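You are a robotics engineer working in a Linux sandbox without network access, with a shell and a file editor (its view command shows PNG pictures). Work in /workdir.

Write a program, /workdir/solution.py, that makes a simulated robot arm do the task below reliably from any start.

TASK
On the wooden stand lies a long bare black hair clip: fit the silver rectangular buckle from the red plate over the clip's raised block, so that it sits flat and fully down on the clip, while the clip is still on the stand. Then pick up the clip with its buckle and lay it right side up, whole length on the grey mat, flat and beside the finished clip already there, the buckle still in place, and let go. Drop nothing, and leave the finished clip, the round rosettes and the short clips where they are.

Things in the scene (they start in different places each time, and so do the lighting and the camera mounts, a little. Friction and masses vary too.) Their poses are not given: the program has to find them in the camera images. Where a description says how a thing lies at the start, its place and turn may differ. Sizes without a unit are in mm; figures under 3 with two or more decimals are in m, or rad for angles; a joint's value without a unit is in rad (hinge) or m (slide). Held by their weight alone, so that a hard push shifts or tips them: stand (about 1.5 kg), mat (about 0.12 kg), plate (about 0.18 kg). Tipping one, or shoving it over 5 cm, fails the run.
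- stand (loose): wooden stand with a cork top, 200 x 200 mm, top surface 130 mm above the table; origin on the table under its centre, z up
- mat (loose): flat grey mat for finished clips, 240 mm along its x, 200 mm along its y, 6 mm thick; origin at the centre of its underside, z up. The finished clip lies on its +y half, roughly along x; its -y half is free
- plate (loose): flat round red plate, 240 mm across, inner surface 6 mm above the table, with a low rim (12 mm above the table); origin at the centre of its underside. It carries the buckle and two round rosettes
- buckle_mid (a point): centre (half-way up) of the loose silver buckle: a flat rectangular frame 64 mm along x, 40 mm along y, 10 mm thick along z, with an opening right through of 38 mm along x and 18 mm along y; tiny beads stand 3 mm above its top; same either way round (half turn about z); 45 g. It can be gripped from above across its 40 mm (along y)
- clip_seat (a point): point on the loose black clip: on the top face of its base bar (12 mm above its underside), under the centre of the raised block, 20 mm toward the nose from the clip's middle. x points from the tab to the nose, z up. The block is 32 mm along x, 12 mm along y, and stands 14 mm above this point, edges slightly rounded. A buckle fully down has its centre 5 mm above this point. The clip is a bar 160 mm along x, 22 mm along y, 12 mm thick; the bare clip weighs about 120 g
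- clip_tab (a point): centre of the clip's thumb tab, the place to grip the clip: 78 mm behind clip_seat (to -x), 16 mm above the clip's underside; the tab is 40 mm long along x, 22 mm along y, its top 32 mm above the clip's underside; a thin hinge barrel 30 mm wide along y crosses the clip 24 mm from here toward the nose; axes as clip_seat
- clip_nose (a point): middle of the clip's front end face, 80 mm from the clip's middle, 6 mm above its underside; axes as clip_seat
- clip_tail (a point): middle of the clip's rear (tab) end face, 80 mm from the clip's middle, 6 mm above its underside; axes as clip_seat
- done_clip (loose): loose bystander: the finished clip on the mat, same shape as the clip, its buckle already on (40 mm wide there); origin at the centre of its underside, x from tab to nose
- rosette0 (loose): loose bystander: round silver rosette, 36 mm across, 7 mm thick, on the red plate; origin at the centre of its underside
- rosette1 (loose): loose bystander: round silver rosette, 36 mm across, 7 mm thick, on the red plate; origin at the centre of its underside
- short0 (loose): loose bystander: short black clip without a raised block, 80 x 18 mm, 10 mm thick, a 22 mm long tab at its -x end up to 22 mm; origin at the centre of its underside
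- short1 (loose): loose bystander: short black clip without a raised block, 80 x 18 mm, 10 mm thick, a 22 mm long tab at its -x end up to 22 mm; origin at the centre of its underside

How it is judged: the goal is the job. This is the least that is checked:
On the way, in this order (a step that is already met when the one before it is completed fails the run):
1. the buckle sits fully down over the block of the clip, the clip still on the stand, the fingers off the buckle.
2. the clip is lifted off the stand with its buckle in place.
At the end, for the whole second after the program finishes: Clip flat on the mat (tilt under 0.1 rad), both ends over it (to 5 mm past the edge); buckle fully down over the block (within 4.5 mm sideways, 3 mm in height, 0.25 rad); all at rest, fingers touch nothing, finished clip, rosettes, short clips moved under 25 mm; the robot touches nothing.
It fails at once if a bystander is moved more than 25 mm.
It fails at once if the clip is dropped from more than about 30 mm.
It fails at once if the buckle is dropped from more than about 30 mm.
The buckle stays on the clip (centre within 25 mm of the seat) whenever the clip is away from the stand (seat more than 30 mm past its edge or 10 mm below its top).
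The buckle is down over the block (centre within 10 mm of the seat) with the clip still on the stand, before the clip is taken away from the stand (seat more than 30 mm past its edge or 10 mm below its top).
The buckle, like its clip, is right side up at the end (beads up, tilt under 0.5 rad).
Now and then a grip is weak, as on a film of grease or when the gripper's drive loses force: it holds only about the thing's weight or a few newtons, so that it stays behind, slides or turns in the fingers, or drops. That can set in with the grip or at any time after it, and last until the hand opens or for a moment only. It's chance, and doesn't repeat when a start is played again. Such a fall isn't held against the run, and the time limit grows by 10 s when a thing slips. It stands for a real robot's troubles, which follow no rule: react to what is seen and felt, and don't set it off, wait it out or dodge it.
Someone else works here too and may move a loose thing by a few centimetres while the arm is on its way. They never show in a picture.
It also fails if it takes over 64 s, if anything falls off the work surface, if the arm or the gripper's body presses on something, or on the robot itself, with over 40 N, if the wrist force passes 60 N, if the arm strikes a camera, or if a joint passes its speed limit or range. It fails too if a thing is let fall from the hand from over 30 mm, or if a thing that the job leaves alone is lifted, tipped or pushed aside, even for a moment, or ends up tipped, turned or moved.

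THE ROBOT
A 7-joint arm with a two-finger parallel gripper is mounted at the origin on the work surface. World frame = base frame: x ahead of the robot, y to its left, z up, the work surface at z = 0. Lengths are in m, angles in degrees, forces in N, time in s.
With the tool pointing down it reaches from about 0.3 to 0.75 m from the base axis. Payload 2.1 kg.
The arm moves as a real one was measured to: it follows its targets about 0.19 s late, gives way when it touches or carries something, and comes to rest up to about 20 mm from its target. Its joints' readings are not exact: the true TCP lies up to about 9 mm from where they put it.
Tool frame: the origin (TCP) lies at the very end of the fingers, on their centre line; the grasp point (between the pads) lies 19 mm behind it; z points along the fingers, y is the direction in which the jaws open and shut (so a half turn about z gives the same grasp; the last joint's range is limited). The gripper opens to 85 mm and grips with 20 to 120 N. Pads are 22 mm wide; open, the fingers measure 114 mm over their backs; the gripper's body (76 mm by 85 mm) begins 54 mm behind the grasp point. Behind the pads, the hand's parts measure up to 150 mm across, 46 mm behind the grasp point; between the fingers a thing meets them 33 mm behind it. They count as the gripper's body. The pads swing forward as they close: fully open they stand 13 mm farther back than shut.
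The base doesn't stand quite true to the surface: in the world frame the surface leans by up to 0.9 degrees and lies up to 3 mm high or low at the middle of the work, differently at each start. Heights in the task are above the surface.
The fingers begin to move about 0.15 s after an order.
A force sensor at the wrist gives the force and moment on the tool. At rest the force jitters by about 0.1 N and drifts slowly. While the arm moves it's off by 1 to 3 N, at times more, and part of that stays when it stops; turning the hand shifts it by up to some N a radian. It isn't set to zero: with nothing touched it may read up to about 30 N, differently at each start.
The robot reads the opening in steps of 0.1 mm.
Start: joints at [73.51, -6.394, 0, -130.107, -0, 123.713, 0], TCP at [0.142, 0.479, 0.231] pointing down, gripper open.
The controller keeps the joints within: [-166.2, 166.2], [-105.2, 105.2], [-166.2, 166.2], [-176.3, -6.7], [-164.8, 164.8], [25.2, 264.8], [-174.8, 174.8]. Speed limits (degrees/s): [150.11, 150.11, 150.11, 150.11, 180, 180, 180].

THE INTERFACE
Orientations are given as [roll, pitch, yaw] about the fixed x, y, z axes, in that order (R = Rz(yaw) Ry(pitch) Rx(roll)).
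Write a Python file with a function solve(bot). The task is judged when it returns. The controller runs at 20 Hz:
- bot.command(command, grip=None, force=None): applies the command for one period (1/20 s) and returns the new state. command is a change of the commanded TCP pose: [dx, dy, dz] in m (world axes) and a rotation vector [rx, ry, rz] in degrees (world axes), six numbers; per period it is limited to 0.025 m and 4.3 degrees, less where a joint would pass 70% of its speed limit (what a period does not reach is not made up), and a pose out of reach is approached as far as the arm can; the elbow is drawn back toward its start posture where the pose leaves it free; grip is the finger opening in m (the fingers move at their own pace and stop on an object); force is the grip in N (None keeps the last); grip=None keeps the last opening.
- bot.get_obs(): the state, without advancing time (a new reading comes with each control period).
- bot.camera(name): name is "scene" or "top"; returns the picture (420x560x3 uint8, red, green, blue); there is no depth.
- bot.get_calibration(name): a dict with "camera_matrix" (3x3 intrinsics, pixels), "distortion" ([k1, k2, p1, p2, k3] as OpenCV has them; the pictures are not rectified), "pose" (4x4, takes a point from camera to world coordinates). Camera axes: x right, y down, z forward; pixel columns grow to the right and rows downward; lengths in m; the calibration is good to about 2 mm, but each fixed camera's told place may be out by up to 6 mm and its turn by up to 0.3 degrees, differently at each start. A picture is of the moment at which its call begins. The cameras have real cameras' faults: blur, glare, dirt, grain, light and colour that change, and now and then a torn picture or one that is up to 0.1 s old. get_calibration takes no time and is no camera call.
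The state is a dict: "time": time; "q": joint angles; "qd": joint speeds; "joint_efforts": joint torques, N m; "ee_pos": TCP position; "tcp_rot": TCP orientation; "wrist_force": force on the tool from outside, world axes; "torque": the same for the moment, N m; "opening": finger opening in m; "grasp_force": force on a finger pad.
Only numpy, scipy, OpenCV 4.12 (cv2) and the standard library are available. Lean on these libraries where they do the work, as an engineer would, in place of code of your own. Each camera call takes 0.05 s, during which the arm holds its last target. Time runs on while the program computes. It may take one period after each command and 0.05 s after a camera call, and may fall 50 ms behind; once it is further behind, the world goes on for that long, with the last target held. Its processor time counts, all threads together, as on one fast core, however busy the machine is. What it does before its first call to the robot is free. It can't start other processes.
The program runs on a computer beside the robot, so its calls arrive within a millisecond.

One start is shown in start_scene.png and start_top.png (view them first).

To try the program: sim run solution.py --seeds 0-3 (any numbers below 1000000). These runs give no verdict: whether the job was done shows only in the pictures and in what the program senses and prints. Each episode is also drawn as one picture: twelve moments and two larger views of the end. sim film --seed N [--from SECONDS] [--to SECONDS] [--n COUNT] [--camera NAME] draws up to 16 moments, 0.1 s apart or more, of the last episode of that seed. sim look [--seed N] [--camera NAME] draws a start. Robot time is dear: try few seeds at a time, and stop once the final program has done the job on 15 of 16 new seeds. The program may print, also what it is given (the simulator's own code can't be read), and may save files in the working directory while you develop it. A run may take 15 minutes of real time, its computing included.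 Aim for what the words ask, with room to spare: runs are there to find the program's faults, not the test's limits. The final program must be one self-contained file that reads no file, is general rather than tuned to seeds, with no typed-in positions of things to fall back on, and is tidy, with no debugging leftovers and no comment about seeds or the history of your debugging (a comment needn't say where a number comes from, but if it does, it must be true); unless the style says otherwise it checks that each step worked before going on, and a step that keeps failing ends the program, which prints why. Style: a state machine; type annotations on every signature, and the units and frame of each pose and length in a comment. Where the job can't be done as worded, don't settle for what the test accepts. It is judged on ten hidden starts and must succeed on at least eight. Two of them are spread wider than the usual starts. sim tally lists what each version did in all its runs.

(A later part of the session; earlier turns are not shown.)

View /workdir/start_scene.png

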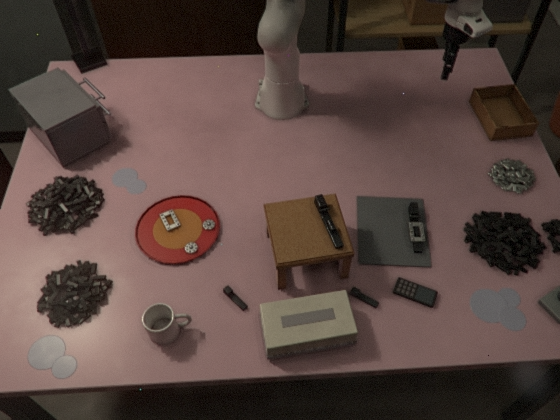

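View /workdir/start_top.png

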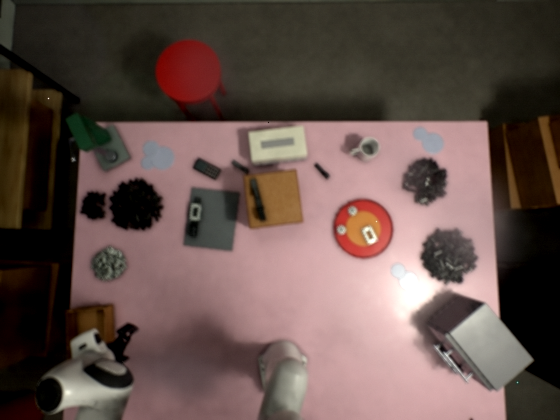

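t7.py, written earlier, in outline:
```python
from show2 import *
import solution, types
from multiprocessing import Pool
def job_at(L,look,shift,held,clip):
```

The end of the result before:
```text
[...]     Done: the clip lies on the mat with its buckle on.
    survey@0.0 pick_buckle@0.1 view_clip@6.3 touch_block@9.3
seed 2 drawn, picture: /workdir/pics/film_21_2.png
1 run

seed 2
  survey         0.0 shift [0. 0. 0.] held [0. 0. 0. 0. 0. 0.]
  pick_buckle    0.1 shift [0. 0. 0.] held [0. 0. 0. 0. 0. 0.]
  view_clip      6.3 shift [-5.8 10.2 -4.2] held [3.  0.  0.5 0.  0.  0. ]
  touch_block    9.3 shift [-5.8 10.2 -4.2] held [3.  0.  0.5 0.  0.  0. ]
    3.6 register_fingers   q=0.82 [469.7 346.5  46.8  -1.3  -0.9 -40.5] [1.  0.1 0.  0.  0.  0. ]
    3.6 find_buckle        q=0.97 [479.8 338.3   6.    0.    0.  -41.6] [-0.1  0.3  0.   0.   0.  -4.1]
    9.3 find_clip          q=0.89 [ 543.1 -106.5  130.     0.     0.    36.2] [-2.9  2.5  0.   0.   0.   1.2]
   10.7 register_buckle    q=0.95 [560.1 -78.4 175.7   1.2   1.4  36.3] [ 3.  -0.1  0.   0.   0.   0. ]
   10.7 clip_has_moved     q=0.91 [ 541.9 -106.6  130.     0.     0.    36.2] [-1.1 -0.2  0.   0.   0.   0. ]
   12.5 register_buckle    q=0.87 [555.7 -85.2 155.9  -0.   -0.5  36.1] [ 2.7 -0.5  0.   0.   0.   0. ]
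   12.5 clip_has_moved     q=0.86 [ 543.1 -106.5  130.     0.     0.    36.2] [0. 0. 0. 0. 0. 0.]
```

```bash
cd /workdir; cp data/run2.pkl data/probe2.pkl; cat > t11.py <<'E'
from t7 import *
L=pickle.load(open('data/probe2.pkl','rb')); T=[];U=[]
e0=[e for e in L['ev'] if e[0]=='view_clip'][0]; clip=[f for f in L['fits'] if f['who']=='find_clip' and f['look']>0][0]['pose']
for i,(fr,st,sh) in enumerate(L['looks']):
    if i not in (2,5,7): continue
    j,p=job_at(L,i,L['looks'][-1][2],e0[3],clip)
    b=compose(j.hand,j.held); print(j.shift*1e3); s0=j.shift.copy(); j.register_buckle(p); print((j.shift-s0)*1e3)
    T.append(tile(j.camera,fr,dict(pose=j.seat(),models=[placed(CLIP,j.clip),placed(BUCKLE,b)],hidden=[]),f"{st['time']:.1f}",27,4,3))
    U.append(cv2.resize((255*(np.clip(cv2.getRectSubPix(j.camera.develop(*fr),(54,54),tuple(np.int32(j.camera.project(j.seat()[:3]+[0,0,.01]))-.5))[...,::-1],0,255)/255)**.7).astype('uint8'),None,fx=12,fy=12,interpolation=cv2.INTER_NEAREST))
sheet(T+U,3)
E
python3 t11.py
```

View /workdir/pics/z.png

```text
[ 6.9 14.6  0.9  0.   0.   0. ]
[-30.7  -4.2  -0.    0.    0.    0. ]
[ 6.9 14.6  0.9  0.   0.   0. ]
[-3.5 -1.4  0.   0.   0.   0. ]
[ 6.9 14.6  0.9  0.   0.   0. ]
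[-2.6 -0.3  0.   0.   0.   0. ]
```

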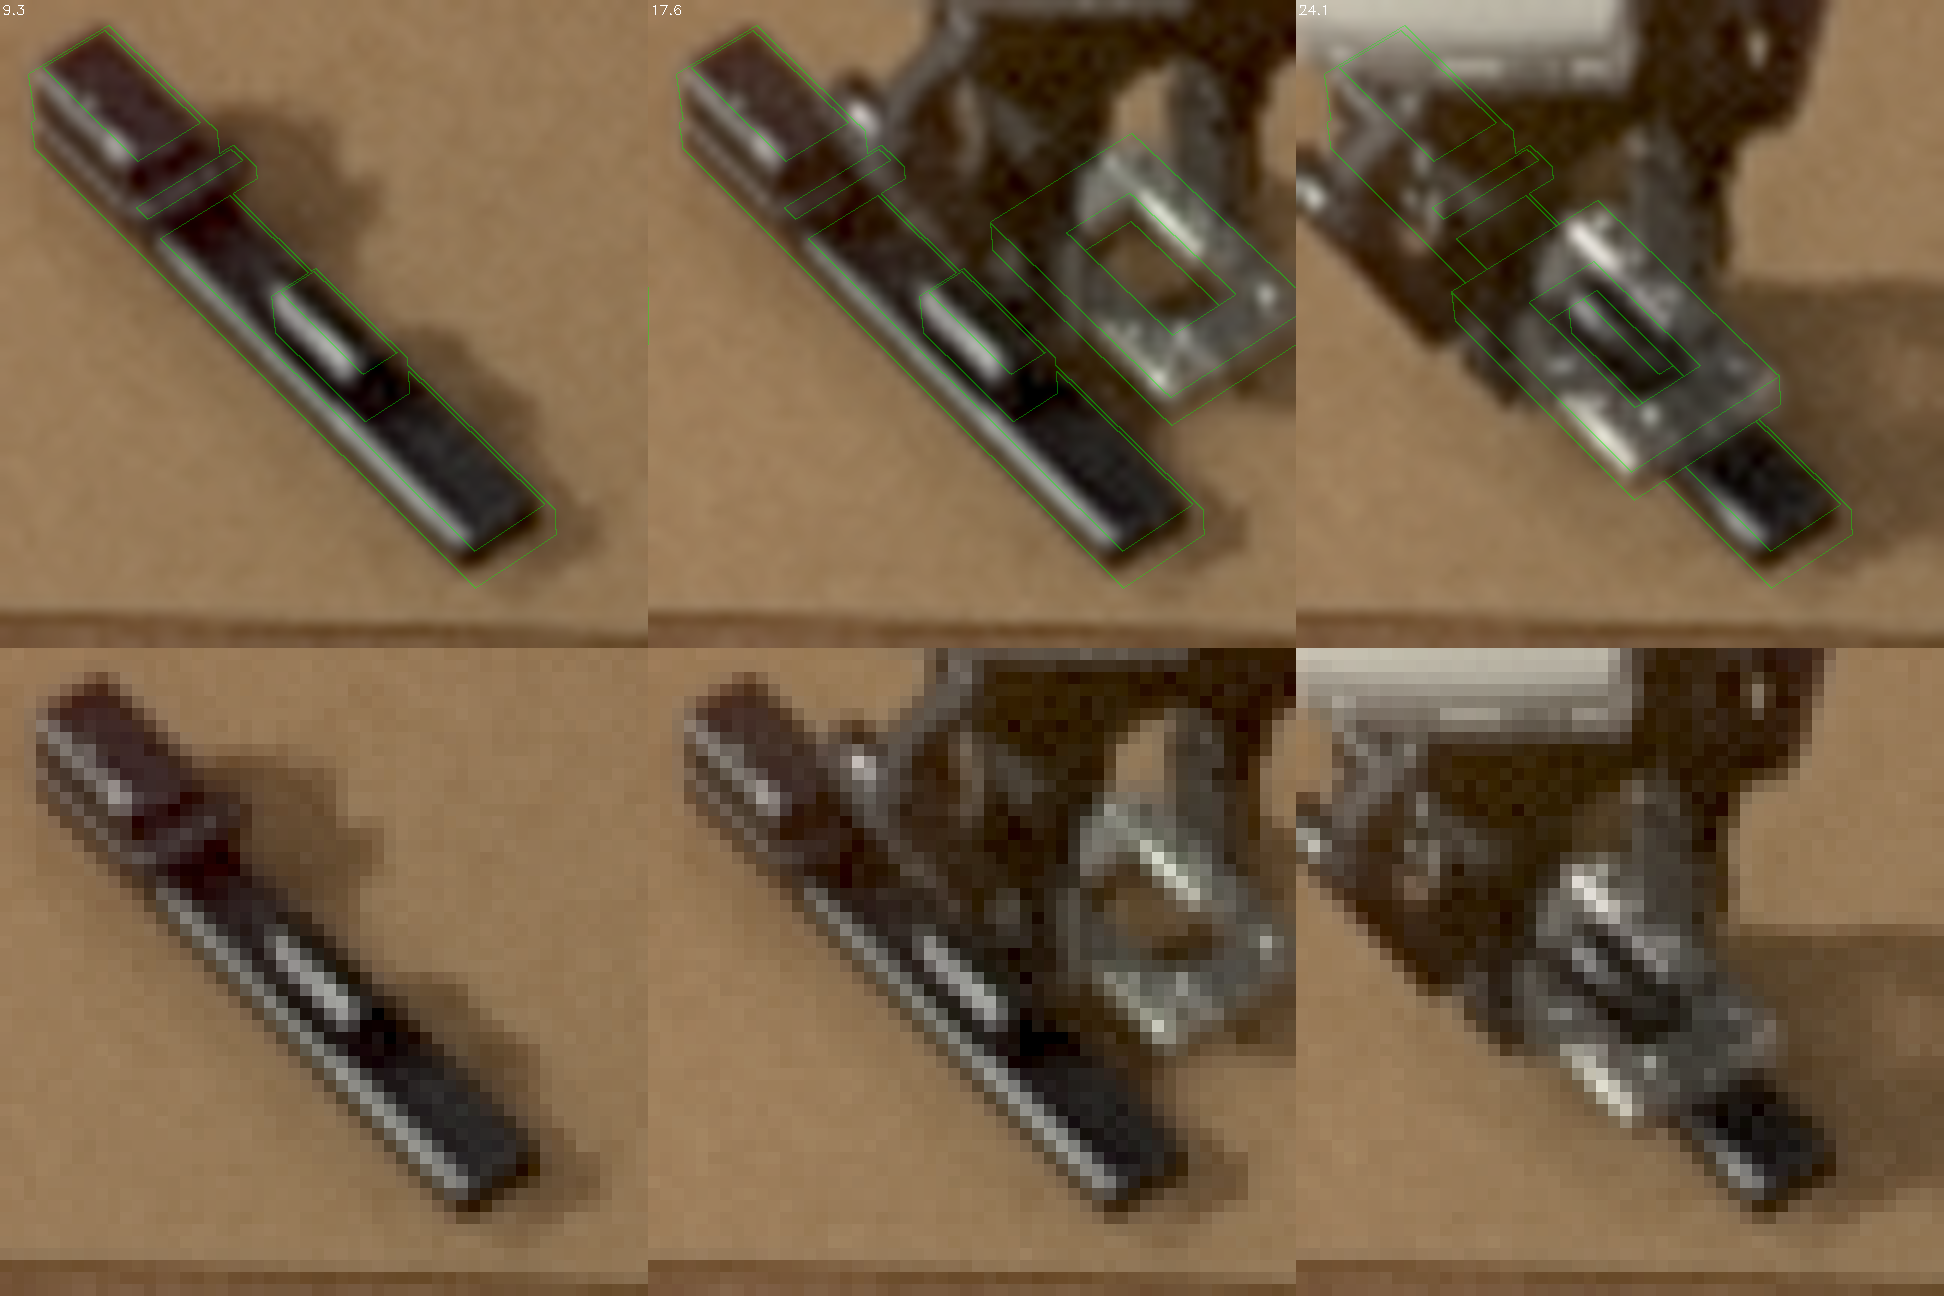

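```bash
cd /workdir; cat > xfit.py <<'E'
from t7 import *
def xfit(self, colours, build, start, free, hidden=(), behind=(), sig=(.7,), tie=False, gap=2, gs=2.0, fs=10, passes=3, bandw=4):
        window = Window(self.camera, build(start), 9)
        seen = np.atleast_3d(colours[window.area])
        blind = grow(window.mask(hidden), 1)
        steps = np.diag([0.001, 0.001, 0.001, 0.03, 0.03, 0.02]+[1]*(len(start)-6))[list(free)]
        middle = np.full(len(free), 5.0)
        def spread(values): return np.atleast_3d(cv2.GaussianBlur(values, (0, 0), gs)+ 1e-3 * cv2.GaussianBlur(values, (0, 0), 8.0))
        def residual(trial):
            models = [*behind, *build(pose + (trial - middle) @ steps)]
            labels = window.labels(models)
            cov=[window.coverage(labels, k + 1).astype('float32') for k in range(2 * len(models))]
            if tie: cov=[a+b for a,b in zip(cov[::2],cov[1::2])]
            out=[]
            for c,sg in enumerate(sig):
                cover = np.stack([cv2.GaussianBlur(a, (0,0), sg)[band] for a in cov], axis=1) / 255
                rest = contrast[:,c] + cover.sum(1) * ground[:,c]
                out.append(rest - cover @ np.linalg.lstsq(cover, rest, rcond=1e-3)[0])
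            return np.concatenate(out)
        def jacobian(trial): return np.stack([residual(trial + step) - residual(trial - step) for step in np.eye(len(free))], axis=1) / 2
        pose = start
        for _ in range(passes):
            shape = window.mask(build(pose))
            band = grow(shape, bandw) & ~blind
            bare = (~grow(shape | window.mask(behind) | blind, gap)).astype(np.float32)
            ground = (spread(seen * bare[..., None]) / (spread(bare) + 1e-12))[band]
            contrast = seen[band] - ground
            best = least_squares(residual, middle, jacobian, loss="soft_l1", f_scale=fs,max_nfev=6, xtol=0.005)
            pose = pose + (best.x - middle) @ steps
        return pose, float(1 - np.mean(best.fun**2) / np.mean(contrast**2))
def mk(r,L=0,W=0):
    return [box(-80+L,80-L,-11+W,11-W,0,12,r)[None],box(-78+L,-38,-11+W,11-W,10,32,r)[None],box(-38,-30,-15,15,15,23,2)[None],box(4,36,-6+W,6-W,10.5,26,r)[None]]
def corklike(p,clip,sat):
    w=Window(p.camera,[placed(CLIP,clip)],9); m=w.mask([placed(CLIP,clip)]); ring=grow(m,7)&~grow(m,3); core=~grow(~m,2)
    out=[]
    for f in (p.red,p.red-.5*(p.green+p.blue)):
        lo=np.percentile(f[w.area][core],20 if f is p.red else 50); hi=np.percentile(f[w.area][ring],70); out.append((f-lo)/(hi-lo))
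    return (np.clip(np.minimum(*out)/sat,0,1)*60).astype('float32')
E
cat > t12.py <<'E'
from xfit import *
def one(s):
    d=pickle.load(open(f'data/s{s}.pkl','rb')); cam=Camera(d['scene_cal']); p=Picture(cam,cam.develop(*d['scene'][:3]))
    c,_,_=p.find_clip(p.find_stand(),.075,[False]); r=[]
    C=p.red-p.blue
    for col,mod,kw in ((C,mk(1.5),dict(sig=(1.2,),tie=True)),(C,mk(2),dict(sig=(1.2,),tie=True,gap=1,gs=1.2)),(p.red,mk(2),dict(tie=True,gap=1,gs=1.2)),
                       (corklike(p,c,.6),mk(2,1,1),dict(tie=True,sig=(.7,))),(corklike(p,c,.9),mk(2),dict(tie=True,sig=(.9,))),(p.clip_colours,mk(2),dict(sig=(.7,1.2),tie=True,fs=3))):
        x,q=xfit(p,col,lambda x:[placed(mod,x)],c,(X,Y,YAW),**kw)
        r+=[*(compose(inverse(c),compose(x,make_pose(SEAT)))[:2]*1e3-[20,0]),q*100]
    x,q=xfit(p,C,lambda x:[placed(mk(2,*x[6:]),x[:6])],np.r_[c,0,0],(X,Y,YAW,6,7),sig=(1.2,),tie=True)
    return [np.degrees(c[5])]+r+list(x[6:])
r=np.array(Pool(4).map(one,range(14))); np.set_printoptions(formatter={'float':lambda v:f'{v:5.1f}'});print(r);print(r.mean(0));print(r.std(0))
E
OMP_NUM_THREADS=1 python3 t12.py
```

```text
[[-25.3   0.3  -0.3  98.1  -0.8  -0.3  98.3  12.0  10.2  68.0   0.4   1.0  95.8   0.6   0.3  96.7   0.0  -0.5  78.4   1.7  -0.6]
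 [ 24.7   0.0   0.7  98.4  -0.2   0.7  98.2   0.6  -0.5  93.7   1.5   0.0  97.6   1.6  -0.1  98.0  -0.1   0.6  95.1   0.8   0.0]
 [ 36.3   0.5   0.1  96.1   0.8  -0.1  95.5   0.7   0.3  80.2   0.8   0.3  94.4   1.4   0.1  95.9   1.0   0.3  88.3   2.7   0.6]
 [-18.0  -1.4  -0.7  92.6  -1.9  -0.7  92.2   0.8  -0.1  93.3  -0.5   0.6  90.8  -0.3  -0.0  94.0  -1.0  -0.3  91.6   7.3   0.2]
 [ 35.8   0.1   0.3  98.7  -0.3   0.3  98.4   0.4  -0.2  88.5   0.4   0.4  97.5   0.4   0.1  98.3   0.1   0.2  94.2   0.3   0.6]
 [-13.5  -0.3  -0.1  98.0  -0.7  -0.0  97.4   0.4   0.5  96.7   0.1   0.4  97.3   0.3   0.0  98.2   0.3   0.1  97.3   1.3   1.0]
 [-28.8  -0.3  -0.0  99.0  -0.6  -0.1  98.9   0.3   0.1  97.3   0.4   0.3  98.0   0.3   0.1  98.1   0.0   0.0  97.8   1.1   0.0]
 [ 41.3   0.1   0.3  99.1   0.1   0.3  98.9   0.6  -0.0  94.5   0.3   0.1  98.6   0.5  -0.2  99.3   0.4   0.2  96.9   0.6   0.3]
 [-17.2  -0.7  -0.2  97.8  -1.2  -0.2  97.6   0.7   0.1  97.5   0.4   0.3  96.9   0.0   0.0  97.7  -0.0  -0.1  97.1   3.3   0.8]
 [ 23.1  -0.5   0.4  98.2  -1.1   0.7  97.7   0.4   0.2  92.8  -0.1   0.6  97.6   0.0   0.4  98.4   0.0   0.4  95.6   1.6   1.2]
 [-38.3   0.3  -0.3  97.9  -0.0  -0.2  97.4   0.0   0.2  97.1   0.5   0.7  97.7   0.5   0.3  98.2   0.1  -0.2  96.8   2.3   1.2]
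 [  7.6  -0.1  -0.1  98.7  -0.4   0.1  98.5   1.2   1.1  95.2   1.2   0.7  97.3   1.1   0.2  97.8   0.4   0.1  96.9   2.3   0.4]
 [ -8.3  -1.6  -0.1  98.1  -1.3   0.1  97.7   0.9   0.5  94.7   0.1   0.5  96.6   0.1   0.3  97.5  -0.4   0.2  96.5   4.2   1.1]
 [ -2.8  -0.8   0.1  98.5  -1.2   0.1  98.1   1.4   0.1  97.2   0.4   0.4  97.8   0.6   0.1  98.2   0.3   0.2  97.7   2.5   0.9]]
[  1.2  -0.3   0.0  97.8  -0.6   0.1  97.5   1.5   0.9  91.9   0.4   0.5  96.7   0.5   0.1  97.6   0.1   0.1  94.3   2.3   0.6]
[ 25.8   0.6   0.3   1.6   0.7   0.4   1.7   2.9   2.6   8.0   0.5   0.2   1.9   0.5   0.2   1.3   0.4   0.3   5.1   1.7   0.5]
```

```bash
cd /workdir; cat > t13.py <<'E'
from t7 import *
def rect_view(cam,img,clip,z,rects,txt):
    res=.00022; x,y=np.mgrid[-.09:.09:res,-.035:.035:res]
    P=rotation(clip).apply(np.c_[x.ravel(),y.ravel(),np.full(x.size,z/1e3)])+clip[:3]
    u=cam.project(P).reshape(*x.shape,2).astype('float32')
    o=(255*(np.clip(cv2.remap(img,u,None,cv2.INTER_CUBIC),0,255)[...,::-1]/200).clip(0,1)**.8).astype('uint8').copy()
    for (a,b,c,d) in rects: cv2.rectangle(o,(int((c/1e3+.035)/res),int((a/1e3+.09)/res)),(int((d/1e3+.035)/res),int((b/1e3+.09)/res)),(0,255,0),1)
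    cv2.putText(o,txt,(2,14),0,.5,(255,255,255)); return o
if __name__=='__main__':
  L=pickle.load(open('data/probe2.pkl','rb')); cam=Camera(L['cal']); clip=[f for f in L['fits'] if f['who']=='find_clip' and f['look']>0][0]['pose']
  im=lambda i:cam.develop(*L['looks'][i][0]); bk=lambda a,c:[(a-12,a+52,c-20,c+20),(a+1,a+39,c-9,c+9)]
  T=[rect_view(cam,im(2),clip,12,[(-80,80,-11,11)],'bar'),rect_view(cam,im(2),clip,26,[(4,36,-6,6)],'block'),rect_view(cam,im(2),clip,32,[(-78,-38,-11,11)],'tab'),
   rect_view(cam,im(6),clip,35.5,bk(-.7,.1),'caught'),rect_view(cam,im(7),clip,22,bk(-3.2,-3.4),'seated'),rect_view(cam,im(3),clip,55.7,bk(11,11.7),'hover')]
  sheet(T,6)
  S=L['steps']
  for t,p,tr,o in S:
    if 19.5<o['time']<24.2 and round(o['time']*20)%3==0: print(round(o['time'],2),np.round(p[:3]*1e3,1),np.round(np.degrees(p[3:]),1),np.round(o['wrist_force'],1),np.round(o['torque']*100))
E
python3 t13.py
```

View /workdir/pics/z.png

```text
19.51 [ 550.4 -110.4  159.1] [-0.1  0.1 36.2] [ -0.1  -2.5 -10. ] [15.  8. -2.]
19.66 [ 550.1 -110.4  156.6] [ 0.1  0.3 36.3] [-0.1 -2.5 -9.9] [15.  7. -2.]
19.81 [ 549.5 -110.5  154.4] [ 0.2  0.4 36.4] [-0.2 -2.3 -9.8] [15.  7. -2.]
19.96 [ 549.4 -110.9  154.2] [ 0.2  0.4 36.3] [-0.  -2.  -8.5] [21.  6. -4.]
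20.11 [ 549.3 -111.3  154. ] [ 0.2  0.5 36.3] [-0.1 -2.1 -7.8] [24.  4. -3.]
20.26 [ 549.3 -111.3  153.9] [ 0.3  0.5 36.3] [-0.  -2.2 -6.7] [22.  2. -4.]
20.56 [ 549.4 -111.4  153.9] [ 0.3  0.4 36.3] [-0.3 -2.  -7.2] [25. 14. -3.]
20.71 [ 549.8 -111.6  154.3] [ 0.2  0.4 36.3] [ -0.1  -2.2 -10.1] [15.  9. -3.]
20.86 [ 553.1 -112.7  158.1] [-0.1  0.1 36.2] [ -0.3  -2.8 -10.4] [15.  6. -4.]
21.01 [ 555.7 -115.   165.3] [-0.3 -0.1 36.2] [ 0.2 -2.1 -9.2] [16.  6. -2.]
21.16 [ 555.7 -117.8  168.5] [-0.4 -0.2 36.2] [-0.5 -2.6 -9.8] [15. 11. -2.]
21.31 [ 555.5 -118.5  168.5] [-0.4 -0.2 36.2] [-0.4 -2.4 -9.9] [15.  9. -4.]
21.46 [ 555.6 -118.1  168.5] [-0.4 -0.2 36.2] [-0.3 -2.5 -9.9] [16.  9. -2.]
21.61 [ 555.6 -117.9  168.4] [-0.4 -0.2 36.2] [-0.3 -2.5 -9.8] [16.  7. -3.]
21.76 [ 555.3 -117.8  167.3] [-0.3 -0.1 36.2] [-0.2 -2.5 -9.6] [15.  9.  0.]
21.91 [ 554.7 -117.7  165.2] [-0.1  0.  36.2] [-0.1 -2.8 -9.6] [15.  8. -3.]
22.06 [ 553.6 -117.4  162.7] [ 0.1  0.2 36.2] [ 0.2 -2.8 -9.9] [15.  7. -3.]
22.21 [ 551.6 -116.6  160.2] [ 0.3  0.4 36.3] [-0.1 -2.4 -9.5] [16.  6. -3.]
22.36 [ 549.4 -115.7  158.1] [ 0.5  0.6 36.3] [-0.2 -2.5 -9.8] [16.  9. -2.]
22.51 [ 548.4 -115.3  156.4] [ 0.6  0.6 36.3] [-0.4 -2.6 -9.7] [14.  6. -3.]
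22.66 [ 548.5 -115.5  154.6] [ 0.3  0.4 36.3] [-0.3 -2.6 -9.8] [16.  8. -4.]
22.81 [ 549.  -115.8  153.3] [ 0.1  0.2 36.3] [-0.2 -2.5 -9.6] [13.  9. -2.]
22.96 [ 549.1 -115.9  151.9] [-0.1  0.  36.3] [-0.6 -2.3 -9.9] [17.  8. -3.]
23.11 [ 548.6 -115.7  150.3] [-0.1 -0.  36.3] [-0.5 -2.7 -9.6] [14.  9. -4.]
23.26 [ 548.  -115.5  148.8] [-0.2 -0.1 36.3] [-0.5 -2.4 -9.7] [14.  9. -3.]
23.41 [ 548.  -115.4  147. ] [-0.1 -0.1 36.3] [-0.3 -2.3 -9.6] [14.  8. -1.]
23.56 [ 548.2 -115.4  144.5] [-0.1 -0.  36.3] [-0.1 -2.6 -9.6] [15.  8. -2.]
23.71 [ 548.5 -115.4  141.7] [-0.  -0.  36.2] [-0.3 -2.5 -9.7] [15.  8. -3.]
23.86 [ 549.1 -115.5  140.3] [-0.1 -0.1 36.2] [-0.6 -2.5 -6.3] [13. 26. -4.]
24.16 [ 549.3 -115.6  140.3] [-0.1 -0.1 36.2] [-0.6 -2.3 -6.9] [13. 20. -3.]
```

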